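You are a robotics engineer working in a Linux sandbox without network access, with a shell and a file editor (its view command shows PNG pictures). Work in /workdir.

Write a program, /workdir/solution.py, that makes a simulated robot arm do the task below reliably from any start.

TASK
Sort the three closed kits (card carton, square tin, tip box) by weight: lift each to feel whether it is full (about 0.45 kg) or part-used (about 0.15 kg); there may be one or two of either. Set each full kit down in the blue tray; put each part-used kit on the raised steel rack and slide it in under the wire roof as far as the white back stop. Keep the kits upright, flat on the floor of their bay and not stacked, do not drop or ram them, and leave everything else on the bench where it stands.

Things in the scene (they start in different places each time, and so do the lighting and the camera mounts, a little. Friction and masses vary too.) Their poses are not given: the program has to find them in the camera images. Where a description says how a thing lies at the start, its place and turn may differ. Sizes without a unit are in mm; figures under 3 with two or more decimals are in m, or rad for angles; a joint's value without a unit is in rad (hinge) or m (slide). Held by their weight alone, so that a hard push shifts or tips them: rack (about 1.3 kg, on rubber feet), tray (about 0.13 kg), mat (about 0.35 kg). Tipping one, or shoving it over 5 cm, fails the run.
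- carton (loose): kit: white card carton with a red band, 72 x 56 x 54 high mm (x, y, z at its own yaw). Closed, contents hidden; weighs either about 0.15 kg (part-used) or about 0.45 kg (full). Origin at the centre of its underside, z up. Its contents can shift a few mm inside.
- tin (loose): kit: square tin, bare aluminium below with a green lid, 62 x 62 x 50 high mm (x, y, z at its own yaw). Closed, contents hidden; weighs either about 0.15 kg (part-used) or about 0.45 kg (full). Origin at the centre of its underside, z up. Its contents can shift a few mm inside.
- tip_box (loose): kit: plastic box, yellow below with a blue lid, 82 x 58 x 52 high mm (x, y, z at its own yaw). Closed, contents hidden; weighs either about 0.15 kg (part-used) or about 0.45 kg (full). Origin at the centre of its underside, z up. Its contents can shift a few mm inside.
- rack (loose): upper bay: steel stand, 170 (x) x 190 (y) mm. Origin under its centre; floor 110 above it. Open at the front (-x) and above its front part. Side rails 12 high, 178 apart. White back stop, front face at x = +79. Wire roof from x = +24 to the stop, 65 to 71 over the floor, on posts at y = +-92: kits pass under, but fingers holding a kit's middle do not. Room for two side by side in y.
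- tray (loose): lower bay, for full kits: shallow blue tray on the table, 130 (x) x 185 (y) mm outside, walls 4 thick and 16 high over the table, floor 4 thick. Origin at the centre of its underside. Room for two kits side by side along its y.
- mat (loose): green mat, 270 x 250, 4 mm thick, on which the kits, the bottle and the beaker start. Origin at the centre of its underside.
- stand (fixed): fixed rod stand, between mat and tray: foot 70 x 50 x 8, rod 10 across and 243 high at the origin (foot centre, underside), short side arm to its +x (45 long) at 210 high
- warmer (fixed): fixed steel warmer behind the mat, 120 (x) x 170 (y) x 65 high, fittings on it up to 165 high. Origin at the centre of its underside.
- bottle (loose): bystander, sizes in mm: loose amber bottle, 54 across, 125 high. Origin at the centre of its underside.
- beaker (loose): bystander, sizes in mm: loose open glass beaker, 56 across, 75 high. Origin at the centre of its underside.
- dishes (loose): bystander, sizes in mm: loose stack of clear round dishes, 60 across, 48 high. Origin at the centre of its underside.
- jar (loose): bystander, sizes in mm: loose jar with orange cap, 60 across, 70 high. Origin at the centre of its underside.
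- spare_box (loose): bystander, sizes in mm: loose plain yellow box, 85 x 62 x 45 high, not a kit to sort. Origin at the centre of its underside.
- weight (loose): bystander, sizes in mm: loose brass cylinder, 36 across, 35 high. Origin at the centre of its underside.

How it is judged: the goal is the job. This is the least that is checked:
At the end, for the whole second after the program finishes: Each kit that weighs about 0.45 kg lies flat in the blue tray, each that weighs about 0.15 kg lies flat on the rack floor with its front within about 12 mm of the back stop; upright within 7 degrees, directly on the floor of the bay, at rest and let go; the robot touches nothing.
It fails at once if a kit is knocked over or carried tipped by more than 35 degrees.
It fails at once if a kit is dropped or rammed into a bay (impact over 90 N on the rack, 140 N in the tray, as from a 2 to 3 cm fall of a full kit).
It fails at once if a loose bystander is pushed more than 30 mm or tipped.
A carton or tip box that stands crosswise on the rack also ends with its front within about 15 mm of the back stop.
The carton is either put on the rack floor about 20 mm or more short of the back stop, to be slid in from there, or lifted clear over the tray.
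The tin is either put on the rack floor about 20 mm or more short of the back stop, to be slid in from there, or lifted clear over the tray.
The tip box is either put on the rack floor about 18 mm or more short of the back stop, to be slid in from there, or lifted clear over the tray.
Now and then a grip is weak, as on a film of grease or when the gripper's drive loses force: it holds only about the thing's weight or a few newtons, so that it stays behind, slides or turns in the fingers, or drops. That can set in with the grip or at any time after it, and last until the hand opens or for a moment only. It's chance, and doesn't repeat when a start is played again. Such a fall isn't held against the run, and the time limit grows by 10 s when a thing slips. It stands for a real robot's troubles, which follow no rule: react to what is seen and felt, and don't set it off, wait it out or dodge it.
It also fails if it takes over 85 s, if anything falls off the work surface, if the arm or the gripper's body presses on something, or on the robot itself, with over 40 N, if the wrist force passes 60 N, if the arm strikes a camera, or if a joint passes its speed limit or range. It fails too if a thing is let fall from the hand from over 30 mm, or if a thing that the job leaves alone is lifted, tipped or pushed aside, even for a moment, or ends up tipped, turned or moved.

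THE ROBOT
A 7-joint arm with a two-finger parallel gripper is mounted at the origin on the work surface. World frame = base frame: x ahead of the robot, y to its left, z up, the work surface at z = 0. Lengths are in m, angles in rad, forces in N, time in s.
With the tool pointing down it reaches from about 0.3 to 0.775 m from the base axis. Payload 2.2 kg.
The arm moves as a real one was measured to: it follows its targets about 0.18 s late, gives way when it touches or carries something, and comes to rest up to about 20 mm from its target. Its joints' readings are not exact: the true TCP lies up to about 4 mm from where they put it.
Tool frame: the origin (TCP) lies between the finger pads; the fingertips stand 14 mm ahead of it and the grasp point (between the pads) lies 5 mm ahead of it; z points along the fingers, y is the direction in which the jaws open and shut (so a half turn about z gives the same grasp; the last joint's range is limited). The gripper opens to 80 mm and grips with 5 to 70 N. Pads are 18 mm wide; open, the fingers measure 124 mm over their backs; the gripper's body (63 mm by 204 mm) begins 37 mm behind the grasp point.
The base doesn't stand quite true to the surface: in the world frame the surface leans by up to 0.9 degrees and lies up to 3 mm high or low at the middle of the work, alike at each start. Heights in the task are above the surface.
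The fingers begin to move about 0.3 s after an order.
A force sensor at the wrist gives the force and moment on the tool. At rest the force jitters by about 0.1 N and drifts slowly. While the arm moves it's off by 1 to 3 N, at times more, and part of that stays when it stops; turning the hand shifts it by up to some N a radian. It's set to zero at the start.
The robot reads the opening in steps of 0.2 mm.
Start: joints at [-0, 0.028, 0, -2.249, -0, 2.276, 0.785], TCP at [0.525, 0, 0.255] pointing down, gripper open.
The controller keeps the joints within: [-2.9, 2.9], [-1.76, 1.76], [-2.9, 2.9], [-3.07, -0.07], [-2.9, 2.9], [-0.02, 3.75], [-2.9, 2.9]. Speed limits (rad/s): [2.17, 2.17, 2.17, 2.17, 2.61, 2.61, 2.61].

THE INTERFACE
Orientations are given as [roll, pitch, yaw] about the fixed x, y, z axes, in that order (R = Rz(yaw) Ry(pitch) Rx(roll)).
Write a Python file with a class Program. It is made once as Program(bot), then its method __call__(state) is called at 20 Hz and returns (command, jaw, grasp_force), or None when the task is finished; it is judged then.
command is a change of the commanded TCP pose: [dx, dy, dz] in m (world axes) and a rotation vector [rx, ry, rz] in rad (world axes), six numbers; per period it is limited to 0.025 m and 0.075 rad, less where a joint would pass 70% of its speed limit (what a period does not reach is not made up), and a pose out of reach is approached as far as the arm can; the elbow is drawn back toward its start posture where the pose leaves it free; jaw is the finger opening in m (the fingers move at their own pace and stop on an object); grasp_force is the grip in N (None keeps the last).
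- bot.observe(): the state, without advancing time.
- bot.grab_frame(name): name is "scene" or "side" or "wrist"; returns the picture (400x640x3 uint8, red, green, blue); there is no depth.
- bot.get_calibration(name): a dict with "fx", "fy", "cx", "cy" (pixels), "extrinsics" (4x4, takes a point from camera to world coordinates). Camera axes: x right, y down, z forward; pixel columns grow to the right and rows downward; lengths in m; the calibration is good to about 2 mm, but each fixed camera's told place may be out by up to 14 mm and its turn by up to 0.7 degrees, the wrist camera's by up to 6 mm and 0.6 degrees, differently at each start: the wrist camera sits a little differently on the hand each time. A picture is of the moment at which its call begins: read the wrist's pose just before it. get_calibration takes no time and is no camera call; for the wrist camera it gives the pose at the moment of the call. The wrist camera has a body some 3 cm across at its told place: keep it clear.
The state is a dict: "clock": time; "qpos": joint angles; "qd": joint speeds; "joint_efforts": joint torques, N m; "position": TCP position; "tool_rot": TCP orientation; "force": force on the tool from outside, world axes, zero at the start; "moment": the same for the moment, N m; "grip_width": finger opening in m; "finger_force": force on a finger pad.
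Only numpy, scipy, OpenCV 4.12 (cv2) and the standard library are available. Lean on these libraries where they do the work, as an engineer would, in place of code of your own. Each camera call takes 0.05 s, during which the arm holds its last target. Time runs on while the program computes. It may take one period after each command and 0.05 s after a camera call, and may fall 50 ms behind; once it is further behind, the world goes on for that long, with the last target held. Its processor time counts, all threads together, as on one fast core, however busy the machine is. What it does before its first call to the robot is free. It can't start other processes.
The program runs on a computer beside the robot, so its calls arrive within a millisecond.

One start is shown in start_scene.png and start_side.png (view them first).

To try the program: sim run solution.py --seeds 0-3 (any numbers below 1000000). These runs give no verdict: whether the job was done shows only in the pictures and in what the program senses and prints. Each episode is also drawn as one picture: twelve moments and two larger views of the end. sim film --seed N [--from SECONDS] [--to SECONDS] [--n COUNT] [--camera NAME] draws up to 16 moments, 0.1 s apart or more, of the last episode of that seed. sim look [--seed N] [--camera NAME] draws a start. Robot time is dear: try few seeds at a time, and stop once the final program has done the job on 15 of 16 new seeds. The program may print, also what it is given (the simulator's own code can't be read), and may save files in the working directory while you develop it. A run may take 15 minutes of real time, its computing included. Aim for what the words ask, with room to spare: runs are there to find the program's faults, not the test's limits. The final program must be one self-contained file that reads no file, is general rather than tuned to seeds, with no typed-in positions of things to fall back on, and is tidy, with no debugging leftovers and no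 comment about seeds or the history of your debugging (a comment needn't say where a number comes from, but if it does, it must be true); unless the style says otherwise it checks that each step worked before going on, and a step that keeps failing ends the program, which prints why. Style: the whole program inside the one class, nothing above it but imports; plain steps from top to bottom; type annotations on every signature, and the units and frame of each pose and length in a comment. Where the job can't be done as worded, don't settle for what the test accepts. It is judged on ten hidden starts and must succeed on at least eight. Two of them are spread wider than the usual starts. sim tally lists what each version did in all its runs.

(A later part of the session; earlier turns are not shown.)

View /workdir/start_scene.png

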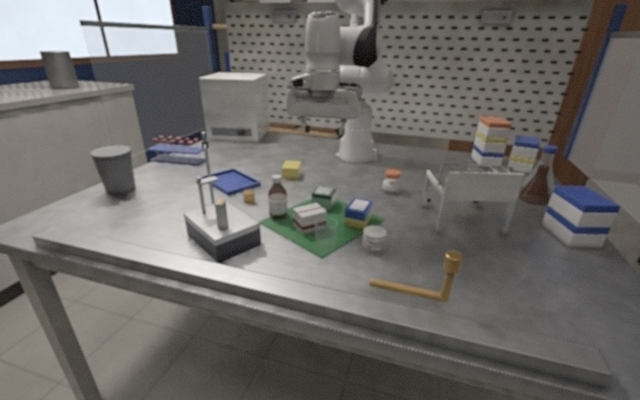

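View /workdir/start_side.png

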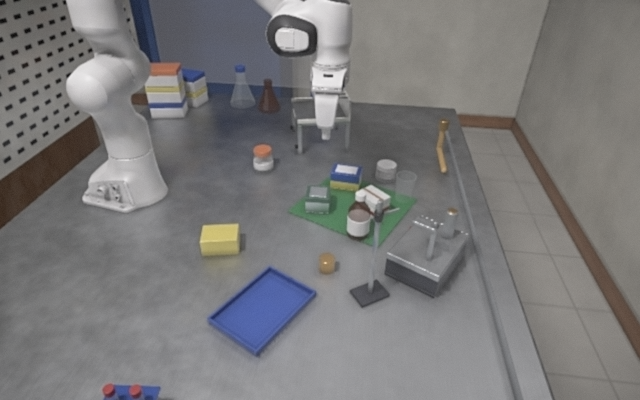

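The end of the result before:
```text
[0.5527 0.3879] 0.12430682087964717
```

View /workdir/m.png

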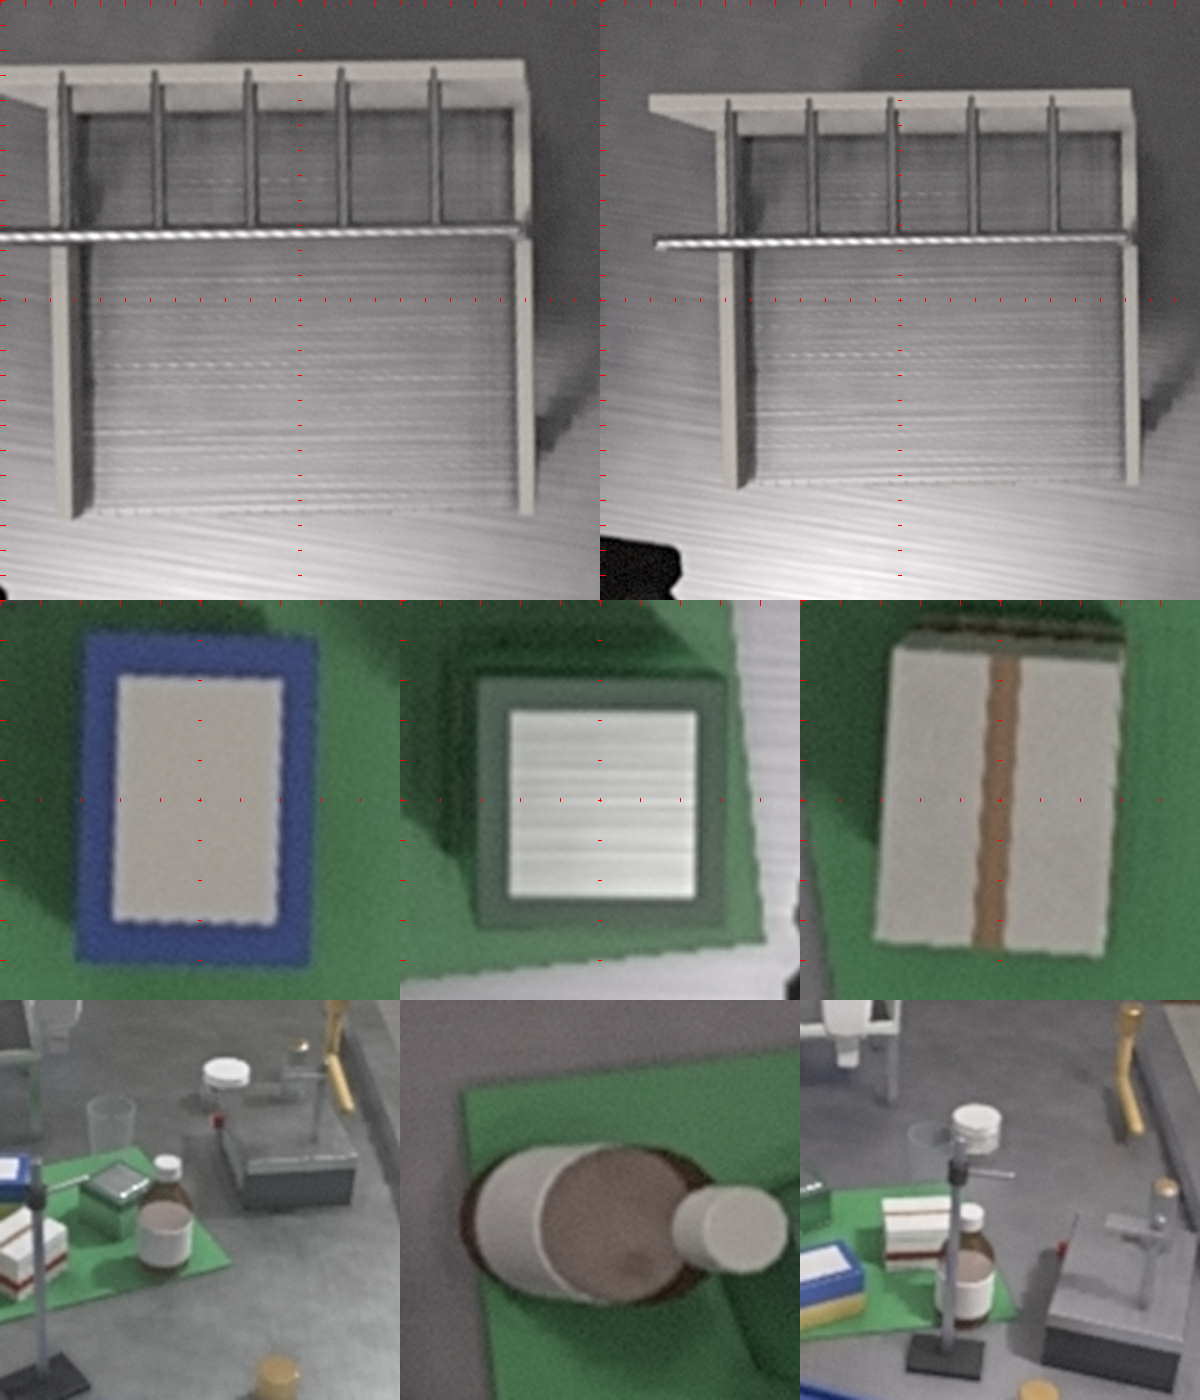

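```bash
cd /workdir; cat > vis.py <<'E'
import cv2, numpy as np, time, pickle
from scipy.spatial.transform import Rotation
from scipy.optimize import least_squares
from scipy import ndimage, fft
cv2.setNumThreads(1)
def line(x0,y0,x1,y1,z):
    n=max(2,int(np.hypot(x1-x0,y1-y0)/3)); u=(np.arange(n)+.5)/n; t=np.array([x1-x0,y1-y0])/np.hypot(x1-x0,y1-y0)
    return np.c_[(x0+u*(x1-x0))/1e3,(y0+u*(y1-y0))/1e3,np.full(n,z/1e3),np.full(n,t[0]),np.full(n,t[1])]
def box(a,b,z,x=0,y=0):
    c=[(x-a/2,y-b/2),(x+a/2,y-b/2),(x+a/2,y+b/2),(x-a/2,y+b/2)]
    return np.vstack([line(*c[i-1],*c[i],z) for i in range(4)])
def ring(d,z):
    a=np.linspace(0,2*np.pi,int(d),endpoint=False); return np.c_[d/2e3*np.cos(a),d/2e3*np.sin(a),np.full(len(a),z/1e3),-np.sin(a),np.cos(a)]
M={'carton':np.vstack([box(72,56,54),box(72,8,54)]),'tin':np.vstack([box(62,62,50),box(46.5,46.5,50)]),'tip_box':np.vstack([box(82,58,52),box(61.5,41,52)]),
'tray':np.vstack([box(130,185,16),box(122,177,16)]),
'rack':np.vstack([box(170,6,122,0,92),box(170,6,122,0,-92),box(6,190,181,82),box(6,190,181,27)]+[box(50,4,181,54,y) for y in (-65,-32.5,0,32.5,65)]),
'bottle':np.vstack([ring(28,125),ring(55,60)]),'beaker':ring(55,75),'stand':box(70,50,8),'jar':ring(56,70)}
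Z={'carton':.004,'tin':.004,'tip_box':.004,'bottle':.004,'beaker':.004,'tray':0,'rack':0,'stand':0,'jar':0}
def mkview(sh):
    n,st,c,im=sh; K=np.array([[c['fx'],0,c['cx']],[0,c['fy'],c['cy']],[0,0,1]])
    f=np.log(cv2.GaussianBlur(im.astype('f4'),(0,0),.8)+12)
    m=f.mean(2,keepdims=True); f=m+2.5*(f-m)
    ok=np.ones(im.shape[:2],'f4'); ok[305:,:160]=0; ok[305:,430:]=0; ok[:3]=ok[-3:]=0; ok[:,:3]=ok[:,-3:]=0
    return dict(K=K,T=c['extrinsics'],f=f,ok=ok,im=im)
def proj(v,mount):
    D=np.eye(4); D[:3,:3]=Rotation.from_rotvec(mount[3:]).as_matrix(); D[:3,3]=mount[:3]
    return v['K']@np.linalg.inv(v['T']@D)[:3]
RES=.002
def field(views,mount,z,lo,shape,eps):
    J=np.zeros(shape,'c8'); W=np.zeros(shape,'f4')
    for v in views:
        H=proj(v,mount)@np.array([[0,RES,lo[0]],[RES,0,lo[1]],[0,0,z],[0,0,1]])
        f=cv2.warpPerspective(v['f'],H,shape[::-1],flags=cv2.INTER_LINEAR|cv2.WARP_INVERSE_MAP,borderMode=cv2.BORDER_REPLICATE)
        ok=cv2.warpPerspective(v['ok'],H,shape[::-1],flags=cv2.INTER_NEAREST|cv2.WARP_INVERSE_MAP)
        gx=cv2.Sobel(f,-1,0,1,scale=1/8); gy=cv2.Sobel(f,-1,1,0,scale=1/8)
        one=np.ones((1,3),'f4')
        a=cv2.transform(gx*gx-gy*gy,one); b=cv2.transform(2*gx*gy,one)
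        w=ok/(cv2.magnitude(a,b)+eps**2)
        J+=a*w+1j*(b*w); W+=ok
    return J/np.maximum(W,1)**.5
def place(m,p):
    c,s=np.cos(p[3]),np.sin(p[3]); Rz=np.array([[c,-s,0],[s,c,0],[0,0,1]])
    return m[:,:3]@Rz.T+p[:3], m[:,3:]@Rz[:,:2].T
def search(name,views,mount,lo,hi,yaws,eps=.04):
    m=M[name]; shape=tuple(fft.next_fast_len(int(x)) for x in (np.array(hi)-lo)/RES)
    F={z:fft.fft2(ndimage.gaussian_filter(field(views,mount,z+Z[name],lo,shape,eps),.7)) for z in np.unique(m[:,2])}
    best=np.full(shape,-9,'f4'); by=np.zeros(shape)
    for y in yaws:
        p,t=place(m,np.array([0,0,0,y])); ij=np.round(p[:,:2]/RES).astype(int); n2=-(t[:,0]+1j*t[:,1])**2
        S=0
        for z in F:
            k=np.zeros(shape,'c8'); s=m[:,2]==z; np.add.at(k,(ij[s,0],ij[s,1]),n2[s]); S=S+F[z]*np.conj(fft.fft2(k))
        S=fft.ifft2(S).real/len(m); by[S>best]=y; best=np.maximum(best,S)
    i,j=np.unravel_index(best.argmax(),shape); s1=best[i,j]; b2=best.copy(); b2[max(i-12,0):i+12,max(j-12,0):j+12]=0
    return np.array([lo[0]+i*RES,lo[1]+j*RES,Z[name],by[i,j]]),s1,b2.max()
def pix(P,p):
    q=p@P[:,:3].T+P[:,3]; return q[:,:2]/q[:,2:]
def match(v,mount,name,pose,reach):
    P=proj(v,mount); m=M[name]; p,t=place(m,pose); uv=pix(P,p); d=pix(P,p+.001*t)-uv; sc=np.linalg.norm(d,axis=1,keepdims=True); n=d[:,::-1]*[1,-1]/sc; d=d/sc
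    r=reach*1e3*np.median(sc); s=np.arange(-np.ceil(r)-1,np.ceil(r)+1.1,.5)
    q=(uv[:,None]+s[None,:,None]*n[:,None]).astype('f4')
    pr=sum(cv2.remap(v['f'],q+(k*d[:,None]).astype('f4'),None,cv2.INTER_LINEAR) for k in (-1,0,1))/3
    ok=cv2.remap(v['ok'],q,None,cv2.INTER_NEAREST).min(1)>0
    g=np.linalg.norm(pr[:,2:]-pr[:,:-2],axis=2); s=s[1:-1]
    peak=(g==ndimage.maximum_filter1d(g,5,axis=1))&(g>.025); peak[:,[0,-1]]=False
    w=peak*np.sqrt(g)*np.exp(-(s/r)**2); k=w.argmax(1); good=ok&(w.max(1)>0)
    return m[good],(uv+s[k,None]*n)[good],n[good]
def fit(poses,views,mount,free,reaches=(.005,.003,.002)):
    names=list(poses); x=np.r_[mount,np.concatenate([poses[n] for n in names])]
    sig=np.r_[[.003]*3,[.005]*3] if free else np.full(6,1e-6)
    m0=np.zeros(6) if free else mount
    for reach in reaches:
        obs=[(i,k,*match(v,x[:6],n,x[6+4*k:10+4*k],reach)) for i,v in enumerate(views) for k,n in enumerate(names)]
        obs=[o for o in obs if len(o[2])>.3*len(M[names[o[1]]])]
        def res(x):
            Ps=[proj(v,x[:6]) for v in views]
            r=np.concatenate([((pix(Ps[i],place(m,x[6+4*k:10+4*k])[0])-uv)*n).sum(1) for i,k,m,uv,n in obs])
            r=r/(1+(r/1.0)**2)**.25
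            return np.r_[r/4,(x[:6]-m0)/sig,(x[8::4]-[Z[n] for n in names])/.004]
        sol=least_squares(res,x,x_scale=.001,max_nfev=4,method='trf'); x=sol.x
    return {n:x[6+4*k:10+4*k] for k,n in enumerate(names)},x[:6],np.median(abs(sol.fun))*4
def draw(v,mount,poses):
    im=v['im'][...,::-1].copy()
    for n,p in poses.items():
        for u in pix(proj(v,mount),place(M[n],p)[0]):
            if abs(u).max()<2000: cv2.circle(im,tuple(int(round(a)) for a in u),0,(0,0,255),-1)
    return im
if __name__=='__main__':
  np.set_printoptions(precision=3,suppress=True,linewidth=200)
  out=[];ALL={}
  for sd in range(3,15):
    sh=pickle.load(open(f'data2/seed{sd}.pkl','rb'))[0]; V=[mkview(s) for s in sh[2:]]; m0=np.zeros(6); poses={}; t=time.time(); txt=''
    for n,vs,lo,hi,yaws,eps in [(k,[0,1,2,3],(.28,-.3),(.8,.3),np.arange(0,np.pi/(2 if k=='tin' else 1),.1),.04) for k in ('carton','tin','tip_box')]+[
      ('tray',[1,2],(.2,-.65),(.8,-.05),np.arange(-1.2,.6,.05),.04),('rack',[2,3],(.2,.05),(.85,.65),np.arange(-.5,1,.04),.04),
      ('bottle',[0,1,2,3],(.28,-.3),(.8,.3),[0],.04),('beaker',[0,1,2,3],(.28,-.3),(.8,.3),[0],.015),('stand',[1,2],(.3,-.5),(.85,0),np.arange(-1.5,1.6,.1),.06)]:
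        poses[n],s1,s2=search(n,[V[i] for i in vs],m0,lo,hi,yaws,eps); txt+=f' {n} {s1:.2f}/{s2:.2f}'
    print(sd,f'{time.time()-t:.2f}',txt)
    K={k:poses[k] for k in ('carton','tin','tip_box')}
    t=time.time(); k1,m1,r1=fit(K,V,m0,True); t=time.time()-t; k2,m2,r2=fit(K,[V[4],V[5]],m0,True); k3,m3,r3=fit(K,V[:4],m0,True)
    print('   ',m1*1e3,round(r1,2),m2*1e3,round(r2,2),m3*1e3,round(r3,2),np.array([p[2] for p in k1.values()])*1e3,round(t,2))
    poses.update(k1)
    for n in ('tray','rack','bottle','beaker','stand'):
        poses.update(fit({n:poses[n]},V[1:4],m1,False)[0])
    ALL[sd]=(poses,m1); out.append([draw(V[i],m1,poses) for i in (1,2,3)])
  pickle.dump(ALL,open('all.pkl','wb'))
  for k in range(3): cv2.imwrite(f'm{k}.png',np.vstack([np.hstack(o) for o in out[4*k:4*k+4]]))
E
OMP_NUM_THREADS=1 OPENBLAS_NUM_THREADS=1 python3 vis.py
```

```text
3 0.56  carton 0.99/0.67 tin 1.33/0.88 tip_box 1.27/0.79 tray 0.81/0.55 rack 0.76/0.40 bottle 1.29/0.61 beaker 1.29/1.05 stand 0.83/0.74
    [-0.391 -0.038  2.33  -4.044  2.666 -8.251] 0.7 [-0.312  2.696  4.494 -0.277 -1.466 -0.545] 0.41 [ 0.035 -4.956  0.547  2.847  4.124 -9.57 ] 0.5 [5.86  3.929 5.124] 0.2
4 0.53  carton 1.15/0.68 tin 1.43/0.82 tip_box 1.21/0.78 tray 1.05/0.66 rack 0.59/0.36 bottle 1.00/0.72 beaker 1.37/1.17 stand 0.87/0.67
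    [ 2.31  -0.066 -2.303 -2.722 -1.639 -9.774] 0.69 [-0.327  0.003  0.169  0.517  0.798  0.338] 0.44 [ 0.018 -2.585 -3.828  0.121 -1.382 -8.352] 0.49 [4.33  0.682 4.811] 0.21
5 0.52  carton 1.14/0.84 tin 1.14/1.03 tip_box 1.58/0.86 tray 0.93/0.48 rack 0.64/0.35 bottle 0.85/0.72 beaker 1.10/0.97 stand 0.87/0.58
    [  0.255  -0.044  -1.452  -3.416  -1.911 -17.644] 0.52 [-0.824 -1.294  0.531 -1.626  1.112  0.541] 0.64 [ -0.16   -2.098  -2.129  -0.426  -1.951 -17.195] 0.48 [4.542 4.796 3.852] 0.21
6 0.52  carton 1.37/1.03 tin 1.07/0.94 tip_box 1.46/0.76 tray 0.68/0.53 rack 0.54/0.32 bottle 1.04/0.67 beaker 1.16/1.13 stand 0.99/0.70
    [  0.028  -0.722   2.08    1.122   1.676 -10.054] 0.71 [-0.397 -1.971  5.204  0.284 -3.055 -0.997] 0.43 [-0.01  -5.582  1.354  4.114  1.082 -8.91 ] 0.48 [5.664 6.081 5.62 ] 0.21
7 0.54  carton 1.29/0.77 tin 1.53/1.03 tip_box 1.57/0.85 tray 1.05/0.58 rack 0.45/0.30 bottle 0.97/0.78 beaker 1.18/1.07 stand 0.95/0.59
    [ 4.145 -3.11   2.056  2.861 -4.849 -9.645] 0.67 [ 1.    -2.357  4.159  2.114 -0.274 -0.321] 0.43 [-0.132 -3.773  0.02   4.114 -5.842 -8.183] 0.5 [5.696 1.284 4.464] 0.22
8 0.53  carton 1.16/0.80 tin 1.17/1.04 tip_box 1.52/0.73 tray 0.49/0.36 rack 0.24/0.21 bottle 0.97/0.68 beaker 1.12/0.94 stand 0.95/0.59
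    [  3.732  -1.768   2.404  -2.217  -7.365 -18.983] 0.54 [-0.476  1.846  4.356  0.058  0.094  0.067] 0.4 [ -0.087  -3.854  -0.947   1.048  -6.739 -18.906] 0.49 [3.687 4.469 1.775] 0.21
9 0.57  carton 1.23/0.73 tin 1.28/0.97 tip_box 1.42/0.92 tray 1.05/0.58 rack 0.60/0.34 bottle 1.00/0.67 beaker 1.13/1.00 stand 0.71/0.53
    [ -0.973  -2.584   0.589  -6.882  -2.188 -14.965] 0.74 [-2.449 -0.448  4.002 -0.986 -2.801 -0.472] 0.44 [ -0.093  -3.166  -1.447  -4.66   -3.707 -13.358] 0.48 [4.787 5.037 5.254] 0.24
10 0.52  carton 1.09/0.74 tin 1.26/0.92 tip_box 1.35/0.80 tray 0.98/0.61 rack 0.61/0.30 bottle 1.25/0.57 beaker 1.06/0.99 stand 0.78/0.71
    [ 1.608 -3.012 -2.143 -5.177  5.238 -8.677] 0.77 [2.004 0.436 1.654 0.167 1.493 0.069] 0.45 [ 0.205 -7.408 -4.949 -0.283  3.735 -9.448] 0.49 [3.721 1.932 0.687] 0.19
11 0.52  carton 0.93/0.66 tin 1.39/0.86 tip_box 1.26/0.83 tray 1.01/0.44 rack 0.59/0.28 bottle 0.96/0.65 beaker 1.14/1.14 stand 0.67/0.58
    [-3.527 -2.103  0.272 -3.127  1.405 -2.319] 0.5 [-2.372 -0.94   2.582 -0.303 -1.395 -0.015] 0.45 [-0.086 -0.042 -0.95  -2.614  0.86  -5.621] 0.49 [7.934 5.626 5.687] 0.2
12 0.53  carton 0.86/0.82 tin 1.39/1.00 tip_box 1.45/0.84 tray 0.64/0.43 rack 0.43/0.35 bottle 1.18/0.82 beaker 1.31/0.94 stand 1.01/0.66
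    [  1.215  -0.219   1.958   1.232   2.586 -13.329] 0.66 [ 0.71  -0.002  3.494  0.729  0.915  0.13 ] 0.42 [ -0.081  -2.832   1.598   2.046   3.287 -13.559] 0.49 [1.628 4.451 8.223] 0.21
13 0.58  carton 1.28/0.90 tin 1.30/0.80 tip_box 1.25/0.87 tray 1.03/0.51 rack 0.56/0.32 bottle 1.07/0.73 beaker 1.19/0.97 stand 0.83/0.59
    [ -1.508  -1.579   1.272  -4.337  -4.382 -16.457] 0.63 [-3.41  -0.448  3.299 -0.606 -3.132 -0.396] 0.45 [ -0.108  -2.003  -0.773  -1.541  -5.542 -14.625] 0.48 [4.663 3.554 7.029] 0.24
14 0.56  carton 1.42/0.85 tin 1.28/0.90 tip_box 1.38/0.84 tray 1.02/0.48 rack 0.57/0.36 bottle 0.71/0.69 beaker 1.05/0.88 stand 0.79/0.68
    [  0.61   -1.696  -0.836  -4.565   2.041 -12.894] 0.55 [ 0.794  0.441  3.206 -2.011  1.439  0.284] 0.48 [  0.015  -5.395  -1.581  -1.405   1.923 -13.021] 0.49 [4.37  4.798 5.942] 0.22
```

View /workdir/m0.png

View /workdir/m1.png

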